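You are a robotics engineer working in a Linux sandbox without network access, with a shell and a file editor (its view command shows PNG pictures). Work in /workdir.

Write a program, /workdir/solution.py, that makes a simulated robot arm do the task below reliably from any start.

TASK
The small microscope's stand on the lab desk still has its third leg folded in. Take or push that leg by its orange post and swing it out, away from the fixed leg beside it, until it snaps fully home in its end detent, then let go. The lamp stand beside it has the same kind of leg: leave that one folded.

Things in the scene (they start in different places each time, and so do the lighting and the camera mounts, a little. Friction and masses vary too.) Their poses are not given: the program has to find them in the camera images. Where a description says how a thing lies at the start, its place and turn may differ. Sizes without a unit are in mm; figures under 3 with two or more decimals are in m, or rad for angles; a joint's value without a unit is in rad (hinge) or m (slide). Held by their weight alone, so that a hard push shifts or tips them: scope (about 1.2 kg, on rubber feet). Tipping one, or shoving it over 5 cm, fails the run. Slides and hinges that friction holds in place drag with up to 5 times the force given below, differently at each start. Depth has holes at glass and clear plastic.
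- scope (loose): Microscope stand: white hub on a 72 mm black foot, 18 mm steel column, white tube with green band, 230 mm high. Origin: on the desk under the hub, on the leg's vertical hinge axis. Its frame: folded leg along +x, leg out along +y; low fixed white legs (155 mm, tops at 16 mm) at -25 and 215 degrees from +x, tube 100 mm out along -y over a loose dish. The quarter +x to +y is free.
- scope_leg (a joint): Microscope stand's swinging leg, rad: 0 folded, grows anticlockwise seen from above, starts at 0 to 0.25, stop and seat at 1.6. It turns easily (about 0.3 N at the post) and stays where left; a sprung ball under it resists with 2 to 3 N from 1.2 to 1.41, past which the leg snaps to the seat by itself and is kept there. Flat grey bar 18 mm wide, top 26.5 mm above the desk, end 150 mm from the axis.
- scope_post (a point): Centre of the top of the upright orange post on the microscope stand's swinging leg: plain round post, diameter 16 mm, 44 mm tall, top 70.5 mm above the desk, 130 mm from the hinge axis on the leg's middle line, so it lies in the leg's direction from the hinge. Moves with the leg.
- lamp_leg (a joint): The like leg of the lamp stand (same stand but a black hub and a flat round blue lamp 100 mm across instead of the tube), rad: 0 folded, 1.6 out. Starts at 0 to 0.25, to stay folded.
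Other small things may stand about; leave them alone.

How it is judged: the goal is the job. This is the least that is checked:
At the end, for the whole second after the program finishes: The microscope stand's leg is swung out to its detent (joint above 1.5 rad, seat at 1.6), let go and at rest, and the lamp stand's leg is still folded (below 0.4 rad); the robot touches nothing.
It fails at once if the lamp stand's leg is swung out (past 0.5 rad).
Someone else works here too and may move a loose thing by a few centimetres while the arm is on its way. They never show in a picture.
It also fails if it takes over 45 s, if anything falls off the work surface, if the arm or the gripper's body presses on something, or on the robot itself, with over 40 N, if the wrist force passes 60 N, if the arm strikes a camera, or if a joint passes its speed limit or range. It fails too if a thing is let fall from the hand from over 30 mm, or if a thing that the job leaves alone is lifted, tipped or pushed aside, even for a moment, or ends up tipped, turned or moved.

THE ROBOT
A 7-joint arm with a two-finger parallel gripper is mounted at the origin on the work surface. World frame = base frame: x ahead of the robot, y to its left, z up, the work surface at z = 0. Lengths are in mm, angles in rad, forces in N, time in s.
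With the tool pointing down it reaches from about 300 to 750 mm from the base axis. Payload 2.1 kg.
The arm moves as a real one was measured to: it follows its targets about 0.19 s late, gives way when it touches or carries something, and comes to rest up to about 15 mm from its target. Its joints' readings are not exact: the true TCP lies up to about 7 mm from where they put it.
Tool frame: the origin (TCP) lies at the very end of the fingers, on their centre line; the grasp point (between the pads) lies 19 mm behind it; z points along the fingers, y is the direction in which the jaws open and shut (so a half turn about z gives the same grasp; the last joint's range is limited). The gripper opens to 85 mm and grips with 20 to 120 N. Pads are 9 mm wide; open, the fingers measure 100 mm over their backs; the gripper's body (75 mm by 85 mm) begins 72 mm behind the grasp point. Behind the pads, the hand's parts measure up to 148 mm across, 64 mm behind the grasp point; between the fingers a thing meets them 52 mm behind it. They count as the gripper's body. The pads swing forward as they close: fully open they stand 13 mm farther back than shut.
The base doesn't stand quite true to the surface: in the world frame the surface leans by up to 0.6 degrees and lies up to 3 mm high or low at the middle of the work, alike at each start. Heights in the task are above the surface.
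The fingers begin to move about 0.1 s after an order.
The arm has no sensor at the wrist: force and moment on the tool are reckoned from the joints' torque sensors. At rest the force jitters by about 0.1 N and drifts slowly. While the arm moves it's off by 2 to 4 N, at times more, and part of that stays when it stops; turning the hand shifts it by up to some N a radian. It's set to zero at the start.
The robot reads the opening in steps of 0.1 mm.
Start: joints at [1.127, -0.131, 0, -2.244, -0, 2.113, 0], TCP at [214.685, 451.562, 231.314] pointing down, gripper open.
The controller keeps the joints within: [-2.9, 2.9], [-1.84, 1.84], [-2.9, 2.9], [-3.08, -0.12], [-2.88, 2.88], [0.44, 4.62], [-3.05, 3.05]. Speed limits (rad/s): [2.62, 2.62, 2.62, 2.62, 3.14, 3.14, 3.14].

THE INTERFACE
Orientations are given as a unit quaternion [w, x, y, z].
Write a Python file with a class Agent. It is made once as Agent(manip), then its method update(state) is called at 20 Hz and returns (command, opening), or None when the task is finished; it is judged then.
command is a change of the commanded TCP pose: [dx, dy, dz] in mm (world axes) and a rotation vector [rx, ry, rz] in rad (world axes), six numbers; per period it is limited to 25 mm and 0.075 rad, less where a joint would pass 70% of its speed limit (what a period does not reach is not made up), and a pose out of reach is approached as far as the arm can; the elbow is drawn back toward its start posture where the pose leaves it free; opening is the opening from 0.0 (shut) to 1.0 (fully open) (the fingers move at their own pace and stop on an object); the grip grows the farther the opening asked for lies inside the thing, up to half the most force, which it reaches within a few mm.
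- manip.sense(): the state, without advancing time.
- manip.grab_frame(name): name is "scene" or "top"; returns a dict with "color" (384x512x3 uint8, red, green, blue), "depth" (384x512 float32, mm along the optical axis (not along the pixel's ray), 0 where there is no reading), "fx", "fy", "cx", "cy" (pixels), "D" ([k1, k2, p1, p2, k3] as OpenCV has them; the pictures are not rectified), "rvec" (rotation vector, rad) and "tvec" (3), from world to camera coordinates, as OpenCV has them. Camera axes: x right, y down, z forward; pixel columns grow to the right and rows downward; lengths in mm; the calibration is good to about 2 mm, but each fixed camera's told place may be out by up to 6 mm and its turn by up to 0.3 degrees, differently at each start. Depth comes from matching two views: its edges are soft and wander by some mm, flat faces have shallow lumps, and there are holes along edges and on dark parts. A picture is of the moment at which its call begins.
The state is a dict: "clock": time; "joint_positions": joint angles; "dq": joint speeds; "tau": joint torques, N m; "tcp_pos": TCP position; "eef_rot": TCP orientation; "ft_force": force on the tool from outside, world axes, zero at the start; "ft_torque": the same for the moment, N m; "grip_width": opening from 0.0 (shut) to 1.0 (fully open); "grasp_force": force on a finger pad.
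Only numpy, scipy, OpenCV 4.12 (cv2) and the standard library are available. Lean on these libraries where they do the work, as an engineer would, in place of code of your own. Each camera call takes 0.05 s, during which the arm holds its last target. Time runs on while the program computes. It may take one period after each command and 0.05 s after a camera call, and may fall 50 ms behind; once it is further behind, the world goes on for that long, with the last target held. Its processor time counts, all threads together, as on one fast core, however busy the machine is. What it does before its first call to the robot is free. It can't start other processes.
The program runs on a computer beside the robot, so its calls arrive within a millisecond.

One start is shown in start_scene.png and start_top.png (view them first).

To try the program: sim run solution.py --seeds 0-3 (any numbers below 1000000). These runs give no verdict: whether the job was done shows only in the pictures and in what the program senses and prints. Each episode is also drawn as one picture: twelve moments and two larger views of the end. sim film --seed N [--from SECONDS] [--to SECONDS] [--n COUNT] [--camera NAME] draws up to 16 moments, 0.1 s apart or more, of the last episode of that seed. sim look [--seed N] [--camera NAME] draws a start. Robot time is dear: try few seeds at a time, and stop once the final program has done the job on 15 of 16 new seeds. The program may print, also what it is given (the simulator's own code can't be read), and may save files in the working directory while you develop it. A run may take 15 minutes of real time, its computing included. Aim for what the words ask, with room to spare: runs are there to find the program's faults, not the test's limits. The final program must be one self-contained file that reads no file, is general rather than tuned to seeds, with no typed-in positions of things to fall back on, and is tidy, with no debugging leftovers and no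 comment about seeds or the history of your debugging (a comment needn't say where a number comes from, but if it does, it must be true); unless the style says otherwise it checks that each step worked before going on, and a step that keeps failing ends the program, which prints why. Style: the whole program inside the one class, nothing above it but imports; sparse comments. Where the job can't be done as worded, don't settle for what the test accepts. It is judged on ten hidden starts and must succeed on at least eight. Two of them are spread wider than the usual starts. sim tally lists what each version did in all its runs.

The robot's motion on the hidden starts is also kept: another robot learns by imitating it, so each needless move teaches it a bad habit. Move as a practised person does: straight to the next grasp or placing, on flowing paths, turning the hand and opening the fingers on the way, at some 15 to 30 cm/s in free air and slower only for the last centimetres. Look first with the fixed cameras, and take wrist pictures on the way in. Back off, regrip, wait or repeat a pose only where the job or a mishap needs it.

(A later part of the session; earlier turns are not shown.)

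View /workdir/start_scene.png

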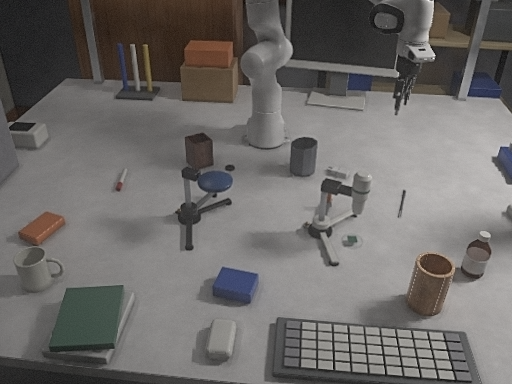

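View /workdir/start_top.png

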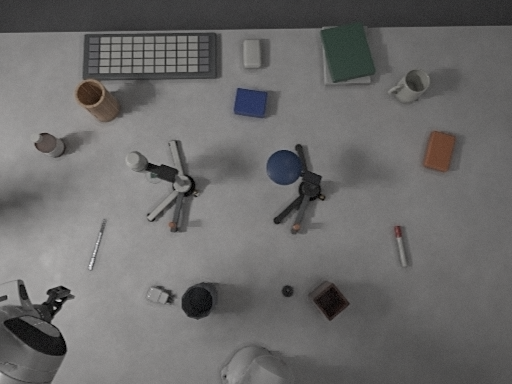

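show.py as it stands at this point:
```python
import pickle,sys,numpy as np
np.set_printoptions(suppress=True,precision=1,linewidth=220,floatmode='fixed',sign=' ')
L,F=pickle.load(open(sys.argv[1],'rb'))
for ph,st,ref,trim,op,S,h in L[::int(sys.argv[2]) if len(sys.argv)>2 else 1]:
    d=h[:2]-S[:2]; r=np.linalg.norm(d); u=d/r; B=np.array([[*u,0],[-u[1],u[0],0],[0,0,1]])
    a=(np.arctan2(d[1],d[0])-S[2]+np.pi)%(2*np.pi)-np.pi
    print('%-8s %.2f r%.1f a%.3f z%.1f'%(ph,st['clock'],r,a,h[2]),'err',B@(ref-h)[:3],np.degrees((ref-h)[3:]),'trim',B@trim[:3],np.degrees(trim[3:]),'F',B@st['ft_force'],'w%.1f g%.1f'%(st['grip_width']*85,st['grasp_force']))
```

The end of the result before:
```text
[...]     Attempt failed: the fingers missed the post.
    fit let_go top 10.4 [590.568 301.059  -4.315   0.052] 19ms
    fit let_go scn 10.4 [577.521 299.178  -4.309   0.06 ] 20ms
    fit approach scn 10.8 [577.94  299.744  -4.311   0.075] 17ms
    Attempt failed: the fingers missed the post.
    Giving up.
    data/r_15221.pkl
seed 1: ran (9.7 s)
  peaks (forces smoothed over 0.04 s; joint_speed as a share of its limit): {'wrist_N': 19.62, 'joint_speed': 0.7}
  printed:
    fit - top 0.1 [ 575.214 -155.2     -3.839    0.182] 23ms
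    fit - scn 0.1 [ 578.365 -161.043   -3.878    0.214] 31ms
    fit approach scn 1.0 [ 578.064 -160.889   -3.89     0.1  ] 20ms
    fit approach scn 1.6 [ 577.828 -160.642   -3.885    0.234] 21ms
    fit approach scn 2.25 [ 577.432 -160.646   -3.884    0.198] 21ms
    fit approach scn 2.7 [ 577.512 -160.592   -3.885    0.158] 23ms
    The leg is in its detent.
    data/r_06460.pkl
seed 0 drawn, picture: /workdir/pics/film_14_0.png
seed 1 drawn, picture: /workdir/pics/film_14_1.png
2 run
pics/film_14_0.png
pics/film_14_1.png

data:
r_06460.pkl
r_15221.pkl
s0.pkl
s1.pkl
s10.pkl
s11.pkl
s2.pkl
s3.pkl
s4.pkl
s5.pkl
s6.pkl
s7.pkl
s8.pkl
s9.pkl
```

```bash
cd /workdir; python show.py data/r_15221.pkl 2 | head -52; python show.py data/r_06460.pkl 2
```

View /workdir/pics/film_14_1.png

```text
approach 0.00 r399.0 a0.799 z231.4 err [-2.5 -1.3 -0.1] [-1.2 -0.2] trim [ 0.0  0.0  0.0] [ 0.0  0.0] F [ 0.0  0.0  0.0] w84.9 g0.0
approach 0.20 r399.0 a0.799 z231.4 err [-7.3 -3.9 -0.3] [-3.7 -0.6] trim [-0.0 -0.0  0.0] [-0.0 -0.0] F [ 0.4  0.2 -0.3] w84.9 g0.0
approach 0.30 r397.8 a0.799 z231.4 err [-17.8 -10.1  -0.8] [-9.0 -1.4] trim [-0.4 -0.3 -0.0] [-0.2 -0.0] F [ 1.0  2.1  0.1] w84.9 g0.0
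approach 0.40 r394.0 a0.798 z231.5 err [-27.8 -16.8  -1.6] [-13.7  -2.4] trim [-1.1 -1.2 -0.1] [-0.6 -0.2] F [ 1.3  0.8  0.2] w84.9 g0.0
approach 0.50 r385.8 a0.789 z231.5 err [-33.2 -20.7  -2.7] [-15.9  -2.7] trim [-2.6 -2.7 -0.3] [-1.2 -0.3] F [ 1.0  0.9 -0.6] w84.9 g0.0
approach 0.60 r373.8 a0.774 z230.8 err [-34.7 -22.9  -3.0] [-16.5  -2.7] trim [-4.6 -4.7 -0.6] [-2.0 -0.5] F [ 0.2  1.2 -0.3] w84.9 g0.0
approach 0.70 r359.3 a0.755 z229.5 err [-33.7 -24.1  -3.1] [-16.2  -2.8] trim [-6.4 -7.0 -0.7] [-2.9 -0.7] F [ 0.4  0.8 -0.8] w84.9 g0.0
approach 0.80 r343.5 a0.731 z228.0 err [-31.2 -24.6  -3.3] [-15.6  -2.8] trim [-7.6 -9.4 -0.9] [-3.5 -0.9] F [-0.6  0.3 -0.3] w84.9 g0.0
approach 0.90 r328.1 a0.704 z226.6 err [-29.2 -24.5  -3.9] [-14.9  -2.7] trim [ -8.1 -11.7  -1.0] [-4.0 -1.1] F [-1.2 -0.1 -0.7] w84.9 g0.0
approach 1.05 r306.9 a0.657 z224.1 err [-28.0 -24.3  -5.2] [-14.1  -2.6] trim [ -8.0 -13.8  -1.1] [-4.4 -1.2] F [-2.2  0.6 -0.9] w84.9 g0.0
approach 1.15 r295.9 a0.626 z222.0 err [-30.5 -25.4  -6.2] [-15.3  -2.9] trim [ -8.4 -15.7  -1.2] [-4.6 -1.4] F [-2.0  1.6 -0.3] w84.9 g0.0
approach 1.25 r282.0 a0.587 z220.1 err [-29.9 -25.3  -8.2] [-15.1  -2.8] trim [ -8.7 -17.5  -1.5] [-4.6 -1.6] F [-2.8  2.4  1.3] w84.9 g0.0
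approach 1.35 r267.4 a0.537 z217.4 err [-28.5 -23.8 -10.4] [-14.2  -2.3] trim [ -8.4 -18.8  -2.0] [-4.6 -1.8] F [-3.2  2.3  0.1] w83.4 g0.0
approach 1.45 r253.9 a0.484 z213.2 err [-28.2 -23.0 -12.3] [-13.5  -2.1] trim [ -7.8 -19.5  -2.5] [-4.6 -1.8] F [-3.4  1.8 -0.0] w81.3 g0.0
approach 1.55 r240.7 a0.433 z207.7 err [-35.7 -29.8 -19.3] [-16.6  -2.7] trim [ -7.3 -19.9  -2.8] [-4.6 -1.8] F [-3.0  1.4 -0.1] w79.1 g0.0
approach 1.70 r221.7 a0.351 z198.1 err [-29.1 -25.5 -21.4] [-14.0  -2.5] trim [ -6.2 -20.6  -3.1] [-4.6 -1.9] F [-3.6  3.0  0.8] w76.9 g0.0
approach 1.80 r209.4 a0.293 z190.4 err [-29.6 -26.1 -29.3] [-14.7  -2.8] trim [ -5.7 -21.1  -3.8] [-4.6 -2.1] F [-5.1  2.5  0.7] w73.3 g0.0
approach 1.90 r193.8 a0.228 z181.1 err [-24.5 -22.8 -37.7] [-13.3  -2.4] trim [ -4.2 -21.5  -5.0] [-4.6 -2.3] F [-5.7  2.2  1.3] w70.6 g0.0
approach 2.00 r178.5 a0.151 z168.5 err [-17.1 -15.2 -42.9] [-11.0  -1.5] trim [ -2.1 -22.0  -7.0] [-4.6 -2.3] F [-4.0  2.1  0.3] w67.4 g0.0
approach 2.10 r165.7 a0.074 z151.5 err [-11.1  -5.9 -42.7] [-8.7 -0.3] trim [  0.5 -21.7  -9.4] [-4.6 -2.1] F [-5.3  1.7  1.1] w64.2 g0.0
approach 2.20 r156.3 a0.009 z130.7 err [-10.4   1.7 -43.9] [-8.0  0.5] trim [  3.1 -20.1 -11.3] [-4.6 -1.8] F [-3.7  1.3  1.4] w61.3 g0.0
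approach 2.40 r146.0 a-0.062 z89.2 err [ -7.1  10.8 -20.0] [-1.6  1.7] trim [  5.1 -17.0 -11.0] [-4.4 -1.3] F [-5.2  0.7  0.1] w60.0 g0.0
approach 2.50 r142.4 a-0.077 z73.7 err [ -7.0  12.5 -13.6] [ 0.8  2.1] trim [  5.4 -13.7  -9.8] [-4.2 -0.8] F [-6.0  0.2  0.1] w60.0 g0.0
approach 2.60 r137.6 a-0.070 z60.7 err [-4.7 11.3 -7.8] [ 2.1  2.4] trim [  5.5 -10.8  -8.1] [-3.8 -0.2] F [-6.1  1.1 -0.2] w60.0 g0.0
approach 2.70 r134.2 a-0.074 z51.9 err [-3.2 11.7 -4.0] [ 2.5  2.4] trim [ 5.8 -7.9 -6.3] [-3.2  0.4] F [-6.0  1.7  0.1] w60.0 g0.0
approach 2.80 r132.1 a-0.085 z46.3 err [-2.1 13.0 -0.8] [ 2.6  2.2] trim [ 6.0 -4.7 -4.7] [-2.6  0.9] F [-6.4  1.6  1.5] w60.0 g0.0
approach 2.90 r130.9 a-0.092 z41.4 err [-1.7 13.9  2.4] [ 2.6  1.8] trim [ 6.0 -1.3 -3.3] [-2.0  1.4] F [-6.4  0.2  1.6] w60.0 g0.0
approach 3.00 r130.7 a-0.088 z36.9 err [-1.4 13.4  6.9] [ 2.5  1.3] trim [ 5.8  1.9 -1.4] [-1.4  1.7] F [-6.0  0.1  0.7] w60.0 g0.0
approach 3.10 r131.0 a-0.072 z34.3 err [-1.5 11.3  9.5] [ 2.3  0.8] trim [ 5.5  4.7  0.8] [-0.8  1.9] F [-6.4 -0.9  0.4] w60.0 g0.0
approach 3.20 r131.7 a-0.049 z34.4 err [-1.9  8.4  9.4] [ 2.2  0.4] trim [ 5.2  6.8  3.1] [-0.3  2.1] F [-6.9  0.5  0.2] w60.0 g0.0
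approach 3.30 r132.6 a-0.025 z36.7 err [-2.7  5.2  7.2] [ 1.8 -0.1] trim [ 4.8  8.1  5.0] [ 0.2  2.1] F [-5.9  1.1 -0.4] w60.0 g0.0
approach 3.40 r133.3 a-0.002 z39.9 err [-3.3  2.2  3.9] [ 1.4 -0.4] trim [ 4.2  8.7  6.1] [ 0.5  2.0] F [-5.7  1.9  0.2] w60.0 g0.0
grasp    3.50 r133.6 a0.019 z43.0 err [-3.6 -0.5  0.8] [ 1.0 -0.7] trim [ 3.5  8.6  6.5] [ 0.8  1.8] F [-4.4  1.7  0.5] w60.0 g0.0
grasp    3.60 r133.6 a0.036 z45.2 err [-3.6 -2.7 -1.3] [ 0.7 -0.9] trim [ 2.8  8.0  6.3] [ 1.0  1.6] F [-5.6  1.8 -1.0] w60.0 g0.0
grasp    3.70 r133.2 a0.048 z46.2 err [-3.3 -4.2 -2.3] [ 0.5 -1.0] trim [ 2.1  7.1  5.8] [ 1.1  1.4] F [-5.7  1.3 -1.0] w46.6 g0.0
grasp    3.80 r132.7 a0.055 z46.1 err [-2.8 -5.2 -2.3] [ 0.3 -1.0] trim [ 1.4  5.9  5.2] [ 1.2  1.1] F [-6.1  1.5 -0.6] w31.7 g0.0
grasp    3.90 r132.5 a0.052 z45.8 err [-2.6 -4.9 -2.0] [ 0.2 -1.1] trim [ 0.8  4.6  4.8] [ 1.3  0.9] F [-5.9  0.4  0.4] w16.7 g0.4
grasp    4.00 r132.3 a0.047 z46.0 err [-2.4 -4.2 -2.1] [ 0.1 -1.1] trim [ 0.2  3.6  4.2] [ 1.3  0.6] F [-4.2  1.5  0.7] w13.0 g0.5
grasp    4.10 r132.3 a0.046 z46.0 err [-2.4 -4.1 -2.2] [-0.0 -1.0] trim [-0.4  2.6  3.7] [ 1.3  0.4] F [-4.2  1.5  0.4] w13.0 g0.4
grasp    4.20 r132.3 a0.045 z46.1 err [-2.4 -4.0 -2.3] [-0.1 -0.9] trim [-1.0  1.7  3.2] [ 1.3  0.2] F [-3.9  1.3  0.3] w13.0 g0.4
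grasp    4.30 r132.2 a0.045 z46.2 err [-2.3 -3.8 -2.3] [-0.2 -0.8] trim [-1.5  0.8  2.6] [ 1.2 -0.0] F [-4.5  0.9 -0.3] w13.0 g0.4
grasp    4.40 r132.2 a0.044 z46.2 err [-2.3 -3.8 -2.4] [-0.3 -0.7] trim [-2.1 -0.2  2.1] [ 1.1 -0.2] F [-4.2  1.8 -0.9] w13.0 g0.4
grasp    4.50 r132.1 a0.044 z46.1 err [-2.2 -3.7 -2.3] [-0.4 -0.7] trim [-2.6 -1.1  1.5] [ 1.0 -0.4] F [-4.3  1.5 -0.2] w13.0 g0.5
grasp    4.60 r132.0 a0.044 z46.0 err [-2.1 -3.8 -2.1] [-0.5 -0.6] trim [-3.1 -2.0  1.0] [ 0.9 -0.5] F [-3.9  1.5  0.5] w13.0 g0.7
grasp    4.70 r132.0 a0.044 z45.9 err [-2.0 -3.7 -2.0] [-0.5 -0.6] trim [-3.6 -2.9  0.5] [ 0.8 -0.7] F [-3.3  1.9  1.0] w13.0 g0.7
let_go   4.80 r131.9 a0.044 z45.8 err [-1.9 -3.7 -1.9] [-0.6 -0.5] trim [-4.1 -3.8  0.0] [ 0.7 -0.8] F [-3.2  1.9  1.0] w13.0 g0.8
let_go   4.90 r131.3 a0.042 z45.5 err [-1.3 -3.5 -1.7] [-0.6 -0.4] trim [-4.4 -4.6 -0.4] [ 0.5 -0.9] F [-4.7  2.3  0.2] w19.0 g0.0
let_go   5.00 r128.6 a0.039 z44.0 err [ 1.9 -3.2  1.1] [-0.6 -0.2] trim [-4.3 -5.4 -0.6] [ 0.4 -0.9] F [-4.9  2.9 -0.1] w33.8 g0.0
let_go   5.10 r126.3 a0.033 z42.5 err [ 6.4 -2.4  8.8] [-0.5 -0.1] trim [-3.5 -6.1 -0.3] [ 0.3 -1.0] F [-5.5  2.6  1.1] w48.7 g0.0
let_go   5.20 r125.8 a0.022 z42.1 err [11.7 -1.0 22.3] [-0.4 -0.0] trim [-2.3 -6.4  0.4] [ 0.2 -1.0] F [-6.2  3.6  0.9] w59.9 g0.0
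let_go   5.30 r127.1 a0.014 z45.1 err [ 15.9   0.2  34.5] [-0.4  0.0] trim [-0.9 -6.4  1.8] [ 0.1 -1.0] F [-6.4  1.3 -1.4] w60.0 g0.0
let_go   5.40 r131.3 a-0.001 z52.9 err [ 16.6   2.3  39.8] [-0.3  0.1] trim [ 0.8 -6.1  4.6] [-0.0 -1.0] F [-7.4  1.7 -1.9] w60.0 g0.0
approach 0.00 r709.2 a-0.338 z231.4 err [-3.7  0.7 -0.1] [-0.7 -0.2] trim [ 0.0  0.0  0.0] [ 0.0  0.0] F [ 0.0  0.0  0.0] w84.9 g0.0
approach 0.20 r709.2 a-0.338 z231.4 err [-11.2   2.0  -0.4] [-2.2 -0.5] trim [-0.0  0.0 -0.0] [-0.0 -0.0] F [ 0.0  0.2 -0.2] w84.9 g0.0
approach 0.30 r708.0 a-0.339 z231.2 err [-21.0   4.5  -0.6] [-4.1 -0.9] trim [-0.7  0.2 -0.0] [-0.1 -0.0] F [ 2.0 -0.7  0.5] w84.9 g0.0
approach 0.40 r703.7 a-0.340 z229.7 err [-37.1   8.8   0.0] [-7.2 -2.0] trim [-2.1  1.0  0.2] [-0.4 -0.2] F [ 2.3 -1.0  0.7] w84.9 g0.0
approach 0.50 r694.8 a-0.340 z227.4 err [-54.2  13.6   1.1] [-10.2  -3.2] trim [-4.1  2.2  0.8] [-0.8 -0.5] F [ 2.8 -0.5  0.6] w84.9 g0.0
approach 0.60 r679.2 a-0.340 z225.2 err [-66.1  18.3   1.9] [-11.9  -3.9] trim [-7.4  4.2  1.8] [-1.3 -0.9] F [ 2.5 -1.7 -1.3] w84.9 g0.0
approach 0.70 r655.3 a-0.338 z223.9 err [-69.8  21.6   1.6] [-12.3  -4.3] trim [-11.5   7.0   2.9] [-1.8 -1.4] F [ 1.9  0.4 -1.7] w84.9 g0.0
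approach 0.80 r624.4 a-0.332 z223.9 err [-66.2  23.4  -0.3] [-11.9  -4.4] trim [-15.1  10.4   3.8] [-2.4 -1.9] F [ 1.5 -0.1 -0.7] w84.9 g0.0
approach 0.90 r590.6 a-0.322 z224.8 err [-59.6  22.6  -3.2] [-11.3  -4.1] trim [-15.6  12.8   4.0] [-2.8 -2.5] F [ 2.0 -1.2  0.9] w84.9 g0.0
approach 1.05 r542.0 a-0.296 z225.5 err [-51.6  17.5  -7.4] [-10.3  -3.5] trim [-14.4  14.5   3.6] [-3.1 -2.9] F [-0.8  0.8 -0.5] w84.9 g0.0
approach 1.15 r517.5 a-0.275 z225.0 err [-54.0  13.7  -9.6] [-10.6  -3.1] trim [-13.9  15.1   2.5] [-3.4 -3.2] F [ 2.5  0.6 -1.2] w84.9 g0.0
approach 1.25 r490.5 a-0.256 z222.5 err [-53.9  11.3 -10.2] [-9.7 -2.6] trim [-13.9  14.9   1.4] [-3.7 -3.4] F [ 1.7  0.9  0.9] w84.9 g0.0
approach 1.35 r462.1 a-0.235 z218.6 err [-52.2   9.4  -9.8] [-8.9 -2.1] trim [-14.0  14.4   0.4] [-3.8 -3.4] F [ 2.3  1.7 -0.4] w84.9 g0.0
approach 1.45 r434.0 a-0.214 z214.3 err [-50.6   8.4  -9.4] [-8.2 -1.6] trim [-13.7  13.3  -0.2] [-3.7 -3.4] F [ 2.4  0.9 -0.4] w84.9 g0.0
approach 1.55 r406.7 a-0.193 z209.8 err [-62.9  12.1 -12.1] [-9.7 -1.6] trim [-13.3  11.9  -0.6] [-3.6 -3.3] F [ 3.1  0.6 -0.4] w84.9 g0.0
approach 1.70 r369.5 a-0.160 z203.4 err [-51.6   9.4 -11.2] [-7.4 -0.8] trim [-13.1  10.6  -0.9] [-3.6 -3.1] F [ 2.7  1.8 -0.3] w84.9 g0.0
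approach 1.80 r345.8 a-0.140 z199.9 err [-53.5  11.5 -14.3] [-7.0 -0.4] trim [-13.9   9.5  -1.4] [-3.5 -2.9] F [ 4.7  1.1 -1.0] w84.9 g0.0
approach 1.90 r318.7 a-0.111 z196.3 err [-51.4  12.1 -18.5] [-6.3  0.2] trim [-14.5   8.7  -2.4] [-3.4 -2.5] F [ 1.9  1.1 -0.5] w84.9 g0.0
approach 2.00 r291.7 a-0.075 z191.9 err [-48.9  12.1 -23.5] [-5.7  0.6] trim [-14.7   7.7  -4.0] [-3.2 -2.0] F [ 3.5  1.0  0.9] w82.0 g0.0
approach 2.10 r266.6 a-0.037 z185.5 err [-46.8  12.1 -28.5] [-5.1  0.8] trim [-14.8   6.7  -6.0] [-3.0 -1.5] F [ 3.8  0.8 -0.1] w78.4 g0.0
approach 2.20 r244.6 a0.007 z175.7 err [-53.9  14.3 -38.4] [-5.6  0.6] trim [-15.3   5.7  -8.0] [-2.7 -1.0] F [ 3.0  1.0 -0.5] w74.7 g0.0
approach 2.35 r215.9 a0.074 z158.2 err [-40.1   7.7 -35.8] [-3.6  0.5] trim [-16.6   5.2 -10.1] [-2.5 -0.7] F [ 3.6 -0.3 -1.1] w71.1 g0.0
approach 2.45 r197.3 a0.112 z147.0 err [-33.4   5.5 -39.8] [-2.8  0.5] trim [-18.4   4.6 -12.6] [-2.3 -0.4] F [ 4.5 -0.1 -0.4] w66.3 g0.0
approach 2.55 r178.4 a0.159 z133.0 err [-23.6   0.8 -40.9] [-2.0  0.5] trim [-19.4   4.0 -15.5] [-2.1 -0.1] F [ 4.0 -0.3  0.8] w63.1 g0.0
approach 2.65 r161.9 a0.206 z116.6 err [-17.1  -4.2 -44.7] [-1.9  0.3] trim [-19.2   2.8 -18.3] [-1.8  0.2] F [ 3.9  0.7  0.9] w60.2 g0.0
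approach 2.80 r145.1 a0.244 z89.1 err [ -5.2  -8.9 -28.6] [-0.3  0.0] trim [-18.0   0.9 -19.8] [-1.6  0.3] F [ 4.3 -0.7 -0.5] w60.0 g0.0
approach 2.90 r138.1 a0.242 z72.1 err [ -1.9  -8.2 -21.1] [ 0.4 -0.1] trim [-16.6  -1.5 -20.0] [-1.5  0.3] F [ 5.8  0.1 -0.3] w60.0 g0.0
approach 3.00 r133.4 a0.220 z56.6 err [  0.1  -5.1 -13.0] [ 0.7 -0.3] trim [-15.1  -3.4 -19.6] [-1.3  0.2] F [ 4.2  0.5 -0.3] w60.0 g0.0
approach 3.10 r130.1 a0.199 z43.3 err [ 1.6 -2.3 -5.0] [ 0.8 -0.5] trim [-13.6  -4.5 -18.1] [-1.1  0.1] F [ 5.4  0.1 -0.4] w60.0 g0.0
approach 3.20 r127.4 a0.191 z32.9 err [ 3.3 -1.2  2.6] [ 0.8 -0.6] trim [-12.1  -4.9 -15.9] [-0.9 -0.0] F [ 3.8  0.2  0.8] w60.0 g0.0
approach 3.30 r125.4 a0.188 z25.7 err [ 4.6 -0.8  8.0] [ 0.8 -0.7] trim [-10.6  -5.2 -13.1] [-0.7 -0.2] F [ 4.7  1.3  0.2] w60.0 g0.0
approach 3.40 r124.2 a0.183 z21.8 err [ 5.8 -0.2 11.7] [ 0.6 -0.6] trim [-9.0 -5.3 -9.9] [-0.6 -0.4] F [ 5.2  0.8  1.0] w60.0 g0.0
approach 3.50 r123.7 a0.178 z20.9 err [  6.3   0.6  12.7] [ 0.4 -0.5] trim [-7.5 -5.3 -6.7] [-0.5 -0.5] F [ 4.4 -0.5 -0.4] w60.0 g0.0
approach 3.60 r123.7 a0.171 z21.1 err [  6.3   1.5  12.5] [ 0.3 -0.5] trim [-5.9 -5.0 -3.7] [-0.4 -0.6] F [ 3.9 -0.9 -0.5] w60.0 g0.0
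approach 3.70 r123.8 a0.166 z21.3 err [  6.2   2.1  12.3] [ 0.2 -0.4] trim [-4.4 -4.6 -0.8] [-0.3 -0.7] F [ 4.3 -0.2 -1.5] w60.0 g0.0
approach 3.80 r123.1 a0.162 z22.5 err [  6.9   2.6  11.1] [ 0.2 -0.3] trim [-2.8 -4.0  2.0] [-0.3 -0.8] F [ 5.4 -1.1 -2.5] w60.0 g0.0
approach 3.90 r121.7 a0.156 z24.9 err [ 8.2  3.4  8.6] [ 0.3 -0.0] trim [-0.9 -3.3  4.2] [-0.2 -0.8] F [ 5.2  0.3 -0.4] w60.0 g0.0
approach 4.00 r120.9 a0.151 z27.8 err [ 9.1  4.1  5.7] [ 0.3  0.2] trim [ 1.3 -2.3  5.8] [-0.2 -0.8] F [ 4.9  0.4 -1.6] w60.0 g0.0
approach 4.10 r121.6 a0.147 z30.4 err [ 8.3  4.5  3.2] [ 0.4  0.4] trim [ 3.3 -1.2  6.7] [-0.1 -0.7] F [ 4.6 -0.5 -3.2] w60.0 g0.0
approach 4.20 r123.6 a0.146 z32.4 err [ 6.3  4.7  1.2] [ 0.4  0.5] trim [ 5.0 -0.1  7.1] [ 0.0 -0.6] F [ 3.3  1.0 -1.8] w60.0 g0.0
approach 4.30 r126.2 a0.146 z33.8 err [ 3.8  4.6 -0.3] [ 0.3  0.5] trim [ 6.0  1.0  7.1] [ 0.1 -0.5] F [ 4.4  0.1 -1.0] w60.0 g0.0
approach 4.40 r128.5 a0.151 z34.7 err [ 1.4  4.1 -1.2] [ 0.0  0.4] trim [ 6.5  2.0  6.9] [ 0.1 -0.4] F [ 4.5  0.4 -1.9] w60.0 g0.0
grasp    4.50 r130.1 a0.162 z35.3 err [-0.1  2.6 -1.7] [-0.1  0.4] trim [ 6.6  2.6  6.5] [ 0.1 -0.3] F [ 2.7  0.8 -1.2] w60.0 g0.0
grasp    4.60 r131.0 a0.176 z35.5 err [-1.0  0.8 -1.9] [-0.3  0.3] trim [ 6.4  2.9  6.0] [ 0.1 -0.2] F [ 3.7  0.0 -1.1] w54.1 g0.0
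grasp    4.70 r131.4 a0.186 z35.4 err [-1.4 -0.6 -1.9] [-0.3  0.3] trim [ 6.1  2.7  5.6] [-0.0 -0.1] F [ 4.4  0.0 -0.8] w39.2 g0.0
grasp    4.80 r131.5 a0.192 z35.3 err [-1.5 -1.2 -1.7] [-0.3  0.2] trim [ 5.8  2.4  5.1] [-0.1 -0.1] F [ 4.0 -1.3 -0.2] w24.2 g0.0
swing    4.90 r131.6 a0.194 z35.2 err [-1.6 -0.1 -1.7] [ 0.4  0.1] trim [ 5.4  2.1  4.7] [-0.1 -0.0] F [ 5.1 -0.1  3.1] w13.6 g22.9
swing    5.00 r131.6 a0.194 z35.4 err [-1.8  6.4 -1.8] [ 3.3  0.1] trim [ 5.0  1.7  4.3] [-0.2 -0.0] F [ 4.2  0.7  0.3] w13.6 g23.6
swing    5.10 r131.6 a0.197 z35.3 err [-3.1 19.4 -1.7] [ 8.6  0.1] trim [ 4.6  1.5  3.9] [-0.2  0.0] F [ 5.0 -2.4  1.7] w13.6 g23.7
swing    5.20 r131.7 a0.214 z35.2 err [-5.7 31.9 -1.7] [12.9 -0.1] trim [ 4.2  2.3  3.5] [-0.1  0.0] F [ 7.0 -3.3  2.7] w13.6 g23.8
swing    5.30 r132.2 a0.267 z35.0 err [-8.5 39.8 -1.4] [16.3 -0.4] trim [ 3.8  4.5  3.1] [ 0.6 -0.1] F [10.7 -1.3  6.8] w13.6 g23.8
swing    5.40 r132.6 a0.333 z35.0 err [-11.0  45.9  -1.5] [20.4 -0.7] trim [ 3.2  8.2  2.8] [ 2.2 -0.2] F [ 8.2 -1.2  7.0] w13.6 g23.7
swing    5.50 r132.7 a0.385 z35.1 err [-14.2  53.4  -1.5] [23.9 -0.9] trim [  2.5  13.9   2.4] [ 4.6 -0.4] F [ 8.5 -1.5  5.6] w13.6 g23.7
swing    5.60 r132.6 a0.430 z35.5 err [-18.1  61.6  -1.9] [27.8 -1.0] trim [  1.7  21.2   2.0] [ 4.6 -0.7] F [ 7.9 -2.6  1.1] w13.6 g23.3
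swing    5.70 r132.6 a0.473 z35.7 err [-22.9  69.7  -2.2] [31.8 -1.0] trim [  2.7  21.1   1.4] [ 4.6 -0.9] F [ 4.6 -1.9  0.7] w13.4 g23.2
swing    5.80 r132.5 a0.522 z35.8 err [-27.7  76.8  -2.2] [35.6 -0.9] trim [  3.0  20.8   0.9] [ 4.6 -1.1] F [ 3.4 -1.9  1.0] w13.4 g23.3
swing    5.90 r132.6 a0.581 z35.8 err [-31.8  82.0  -2.3] [38.2 -0.8] trim [  2.2  20.4   0.4] [ 4.6 -1.3] F [ 4.5 -4.4  3.4] w13.4 g23.6
swing    6.00 r132.6 a0.671 z35.6 err [-32.0  82.4  -2.0] [38.7 -1.1] trim [ 0.5 20.0 -0.1] [ 4.6 -1.6] F [10.4 -3.5 12.7] w13.4 g24.4
swing    6.10 r132.8 a0.793 z35.3 err [-28.6  77.8  -1.7] [37.5 -2.0] trim [-2.3 20.3 -0.6] [ 4.6 -2.0] F [14.5 -5.8 14.4] w13.6 g24.8
swing    6.20 r132.1 a0.914 z34.4 err [-23.3  71.1  -0.8] [35.6 -2.9] trim [-6.0 21.8 -0.8] [ 4.6 -2.6] F [15.0 -6.8 14.8] w13.6 g24.1
swing    6.30 r126.9 a1.029 z34.7 err [-13.2  63.1  -1.1] [33.3 -3.2] trim [-9.2 24.3 -1.0] [ 4.6 -3.4] F [13.3 -6.2 13.9] w13.4 g23.6
swing    6.40 r118.8 a1.140 z35.7 err [ 0.1 52.7 -2.2] [30.7 -3.0] trim [-9.5 26.6 -1.5] [ 4.6 -4.1] F [13.2 -6.8 15.5] w13.4 g23.2
swing    6.50 r110.2 a1.238 z36.5 err [12.8 42.3 -2.9] [28.5 -2.3] trim [-6.8 27.4 -2.2] [ 4.6 -4.6] F [ 9.7 -4.0 11.1] w13.4 g22.4
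swing    6.60 r103.5 a1.311 z36.2 err [22.2 33.3 -2.7] [26.9 -1.4] trim [-4.8 27.9 -2.8] [ 4.6 -4.6] F [10.6 -5.5 14.2] w13.4 g23.1
swing    6.70 r99.7 a1.363 z36.0 err [27.5 26.7 -2.5] [25.9 -0.4] trim [-2.6 27.5 -3.4] [ 4.6 -4.6] F [12.6 -7.3 15.5] w13.4 g23.4
swing    6.80 r97.8 a1.385 z36.0 err [30.0 23.9 -2.4] [ 25.6   0.2] trim [-0.6 26.4 -4.0] [ 4.6 -4.6] F [10.7 -6.2 15.4] w13.4 g23.3
swing    6.90 r97.6 a1.389 z36.0 err [30.2 23.4 -2.4] [ 25.5   0.4] trim [ 1.0 25.1 -4.6] [ 4.6 -4.5] F [10.4 -7.1 14.3] w13.4 g23.5
swing    7.00 r97.6 a1.389 z36.0 err [30.3 23.4 -2.4] [ 25.4   0.6] trim [ 2.6 23.8 -5.2] [ 4.6 -4.3] F [10.1 -6.4 15.4] w13.4 g23.8
let_go   7.10 r97.6 a1.389 z35.8 err [30.2 23.4 -2.2] [ 25.5   0.8] trim [ 4.1 22.5 -5.7] [ 4.6 -4.1] F [11.7 -6.0 15.5] w13.4 g24.0
let_go   7.20 r98.0 a1.386 z35.0 err [29.8 23.7 -1.5] [ 25.5   0.9] trim [ 5.6 21.3 -6.1] [ 4.6 -3.9] F [11.6 -4.5 14.7] w13.4 g23.8
let_go   7.30 r95.7 a1.348 z31.7 err [ 31.1  28.6   1.8] [ 25.8   0.9] trim [ 6.2 20.4 -6.0] [ 4.6 -3.7] F [ 2.7 -0.6 -0.6] w26.8 g0.0
let_go   7.40 r90.9 a1.275 z27.5 err [ 34.6  38.1   9.5] [ 25.8   0.9] trim [ 6.2 19.9 -4.8] [ 4.6 -3.5] F [ 3.4 -0.8  1.7] w41.8 g1.2
let_go   7.50 r87.5 a1.225 z25.7 err [ 39.3  45.6  21.0] [ 25.9   1.0] trim [ 6.8 19.2 -2.9] [ 4.6 -3.3] F [ 1.7 -2.0  0.1] w56.7 g0.0
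let_go   7.60 r86.2 a1.209 z26.2 err [ 45.1  49.6  35.8] [ 26.0   1.3] trim [ 8.3 18.3 -0.4] [ 4.6 -3.0] F [ 1.7 -0.9 -1.9] w60.0 g0.0
let_go   7.70 r84.5 a1.229 z33.8 err [ 52.7  48.7  42.3] [ 26.1   2.2] trim [ 11.3  16.5   3.0] [ 4.6 -2.5] F [ 0.7 -1.0 -2.6] w60.0 g0.0
let_go   7.80 r85.4 a1.262 z50.4 err [ 57.5  45.5  37.9] [ 26.2   3.0] trim [ 15.4  13.9   6.3] [ 4.6 -1.8] F [ 0.9 -1.2 -2.4] w60.0 g0.0
let_go   7.90 r91.2 a1.301 z71.7 err [ 56.9  40.8  26.7] [ 26.1   3.4] trim [ 19.7  10.7   8.2] [ 4.6 -1.0] F [ 1.1 -1.1 -1.8] w60.0 g0.0
let_go   8.00 r100.0 a1.322 z92.5 err [ 51.8  38.5  13.8] [ 26.0   3.2] trim [ 23.1   8.0   7.9] [ 4.6 -0.2] F [ 0.8 -0.5 -1.4] w60.0 g0.0
let_go   8.10 r109.5 a1.314 z108.8 err [ 44.1  40.2   3.4] [ 25.7   2.5] trim [ 25.3   6.6   5.9] [ 4.6  0.4] F [ 1.3  0.1 -0.2] w60.0 g0.0
let_go   8.20 r118.1 a1.290 z118.6 err [35.7 44.3 -2.5] [ 25.4   1.4] trim [ 26.0   6.6   3.2] [ 4.6  0.8] F [ 0.8 -1.3 -0.5] w60.0 g0.0
let_go   8.30 r125.2 a1.262 z122.2 err [27.9 48.8 -4.6] [ 25.1   0.2] trim [ 25.4   7.6   0.8] [ 4.6  0.9] F [ 1.4  0.3  0.4] w60.0 g0.0
check_seated 8.40 r130.0 a1.240 z121.7 err [22.2 52.1 -3.6] [24.9 -0.7] trim [24.6  8.5 -0.2] [ 4.6  0.9] F [ 0.5 -1.4 -0.1] w60.0 g0.0
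Traceback (most recent call last):
  File "/workdir/show.py", line 7, in <module>
    print('%-8s %.2f r%.1f a%.3f z%.1f'%(ph,st['clock'],r,a,h[2]),'err',B@(ref-h)[:3],np.degrees((ref-h)[3:]),'trim',B@trim[:3],np.degrees(trim[3:]),'F',B@st['ft_force'],'w%.1f g%.1f'%(st['grip_width']*85,st['grasp_force']))
    ~~~~~^^^^^^^^^^^^^^^^^^^^^^^^^^^^^^^^^^^^^^^^^^^^^^^^^^^^^^^^^^^^^^^^^^^^^^^^^^^^^^^^^^^^^^^^^^^^^^^^^^^^^^^^^^^^^^^^^^^^^^^^^^^^^^^^^^^^^^^^^^^^^^^^^^^^^^^^^^^^^^^^^^^^^^^^^^^^^^^^^^^^^^^^^^^^^^^^^^^^^^^^^^^^^^^^^^^^^^^
BrokenPipeError: [Errno 32] Broken pipe
```

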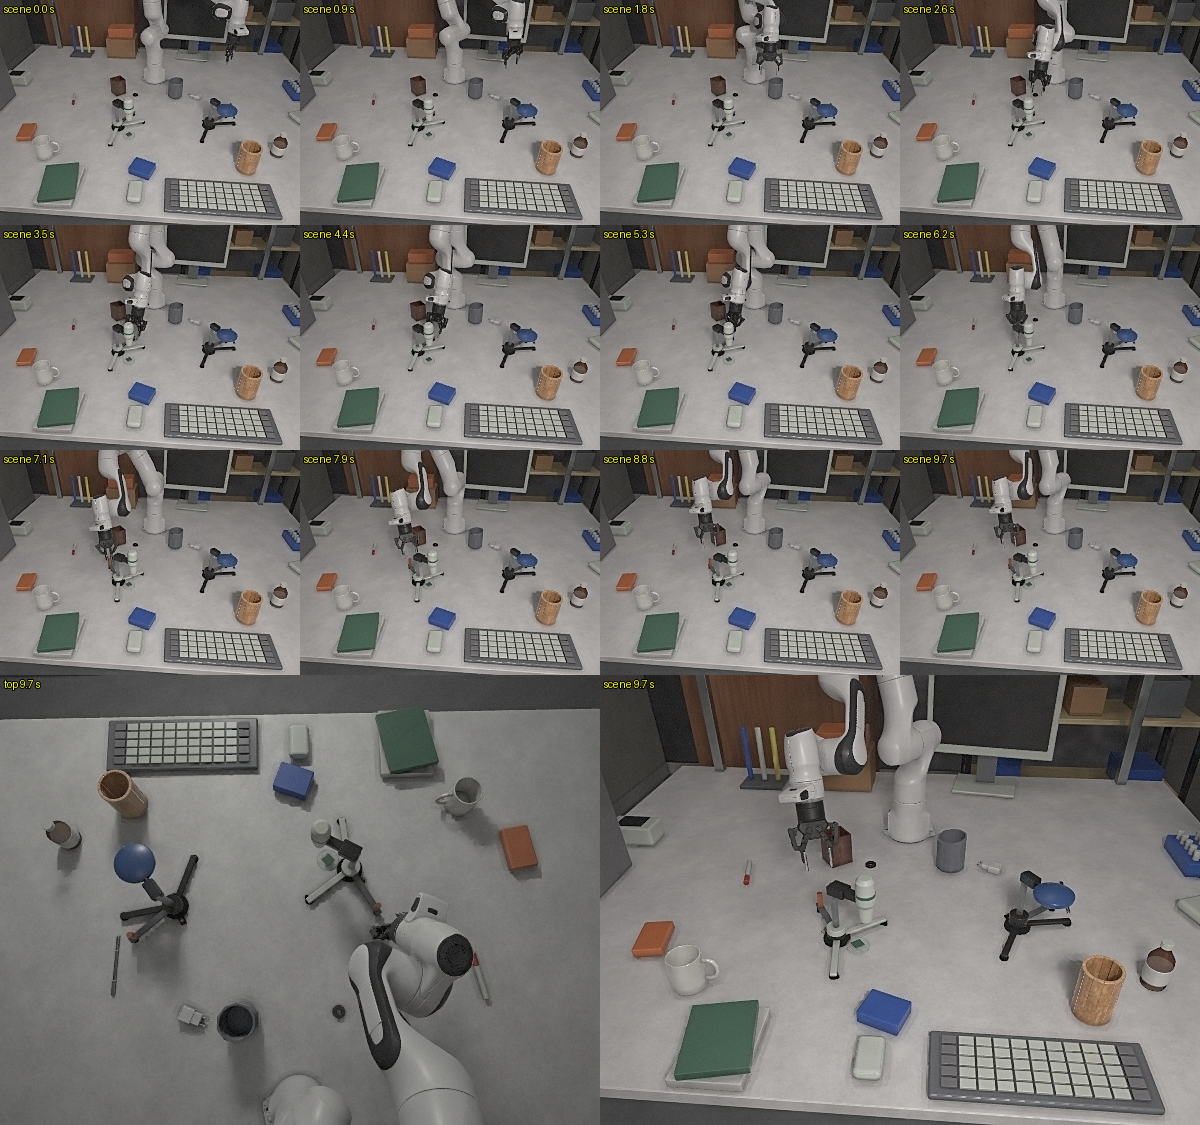

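```bash
cd /workdir; python -c "
import pickle,numpy as np,cv2
np.set_printoptions(suppress=True,precision=2,linewidth=200)
L,F=pickle.load(open('data/r_06460.pkl','rb'))
for l in L[80:135:4]: print(l[0],l[1]['joint_positions'],l[1]['dq'])
for l in L:
  if 4.7<l[1]['clock']<5: print(l[1]['grip_width']*85,l[1]['grasp_force'])
L,F=pickle.load(open('data/r_15221.pkl','rb'))
print([(round(l[1]['grip_width']*85,1),round(l[1]['grasp_force'],1)) for l in L if l[0]=='grasp'])
"; sim film --help; sim film --seed 0 --from 3.4 --to 4.6 --n 2 --camera top;  sim film --seed 0 --from 3.4 --to 4.6 --n 2 --camera scene
```

```text
approach [-0.09  0.13 -0.23 -2.64 -1.17  3.09  1.37] [-0.   -0.09 -0.   -0.08  0.   -0.   -0.05]
grasp [-0.09  0.12 -0.23 -2.66 -1.17  3.09  1.36] [-0.04 -0.04  0.01 -0.05  0.   -0.   -0.06]
grasp [-0.1   0.12 -0.23 -2.66 -1.16  3.09  1.34] [-0.05 -0.01  0.03 -0.02  0.05  0.   -0.07]
swing [-0.11  0.11 -0.22 -2.66 -1.15  3.09  1.33] [-0.03 -0.02  0.04 -0.01  0.04 -0.01 -0.03]
swing [-0.12  0.11 -0.21 -2.67 -1.15  3.09  1.32] [-0.06 -0.    0.03 -0.01  0.02  0.03 -0.28]
swing [-0.18  0.11 -0.2  -2.69 -1.07  3.14  1.11] [-0.72 -0.03  0.37 -0.25  0.96  0.39 -1.79]
swing [-0.44  0.11  0.01 -2.74 -0.84  3.2   0.73] [-1.69 -0.01  1.56 -0.17  1.04  0.11 -1.7 ]
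swing [-0.79  0.11  0.34 -2.76 -0.7   3.2   0.46] [-1.8   0.1   1.62 -0.03  0.37  0.   -1.05]
swing [-1.16  0.15  0.65 -2.75 -0.67  3.2   0.26] [-1.81  0.28  1.48  0.09  0.   -0.14 -1.13]
swing [-1.47  0.23  0.9  -2.71 -0.67  3.12 -0.02] [-1.13  0.52  0.79  0.38  0.   -0.58 -1.44]
swing [-1.6   0.35  0.98 -2.6  -0.67  3.   -0.27] [-0.29  0.65  0.19  0.59 -0.   -0.54 -1.07]
swing [-1.62  0.47  1.   -2.49 -0.65  2.91 -0.45] [-0.    0.53  0.05  0.46  0.21 -0.35 -0.74]
swing [-1.62  0.54  1.01 -2.44 -0.61  2.88 -0.57] [ 0.    0.2  -0.    0.14  0.23 -0.04 -0.42]
swing [-1.62  0.55  1.01 -2.43 -0.56  2.88 -0.63] [ 0.    0.   -0.    0.    0.23 -0.   -0.22]
31.681908665105382 0.0
24.211065573770487 0.0
16.74022248243559 0.5020578950643539
13.558196721311473 22.936154007911682
13.558196721311473 23.538847267627716
[(60.0, 0.0), (60.0, 0.0), (60.0, 0.0), (54.1, 0.0), (46.6, 0.0), (39.2, 0.0), (31.7, 0.0), (24.2, 0.5), (16.7, 0.4), (13.1, 0.5), (13.0, 0.5), (13.0, 0.5), (13.0, 0.4), (13.0, 0.4), (13.0, 0.4), (13.0, 0.4), (13.0, 0.4), (13.0, 0.4), (13.0, 0.4), (13.0, 0.5), (13.0, 0.5), (13.0, 0.6), (13.0, 0.7), (13.0, 0.7), (13.0, 0.7), (60.0, 0.0), (60.0, 0.0), (60.0, 0.0), (54.1, 0.0), (46.6, 0.0), (39.2, 0.0), (31.7, 0.0), (24.2, 0.0), (16.7, 0.5), (13.1, 0.4), (13.0, 0.3), (13.0, 0.4), (13.0, 0.4), (13.0, 0.5), (13.0, 0.5), (13.0, 0.4), (13.0, 0.4), (13.0, 0.4), (13.0, 0.5), (13.0, 0.5), (13.0, 0.5), (13.0, 0.5), (13.0, 0.5), (13.0, 0.5), (13.0, 0.5), (60.0, 0.0), (60.0, 0.0), (60.0, 0.0), (54.1, 0.0), (46.6, 0.0), (39.2, 0.0), (31.7, 0.0), (24.2, 0.0), (16.7, 0.0), (13.1, 0.8), (13.0, 0.8), (13.0, 0.6), (13.0, 0.5), (13.0, 0.4), (13.0, 0.2), (13.0, 0.1), (13.0, 0.1), (13.0, 0.1), (13.0, 0.1), (13.0, 0.1), (13.0, 0.1), (13.0, 0.1), (13.0, 0.0), (13.0, 0.0), (13.0, 0.1)]
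usage: sim film [-h] [--seed SEED] [--from START] [--to STOP] [--n N]
                [--camera CAMERA]

options:
  -h, --help       show this help message and exit
  --seed SEED
  --from START
  --to STOP
  --n N
  --camera CAMERA
picture: /workdir/pics/part_0_0.png
picture: /workdir/pics/part_1_0.png
```

View /workdir/pics/part_1_0.png

View /workdir/pics/part_0_0.png

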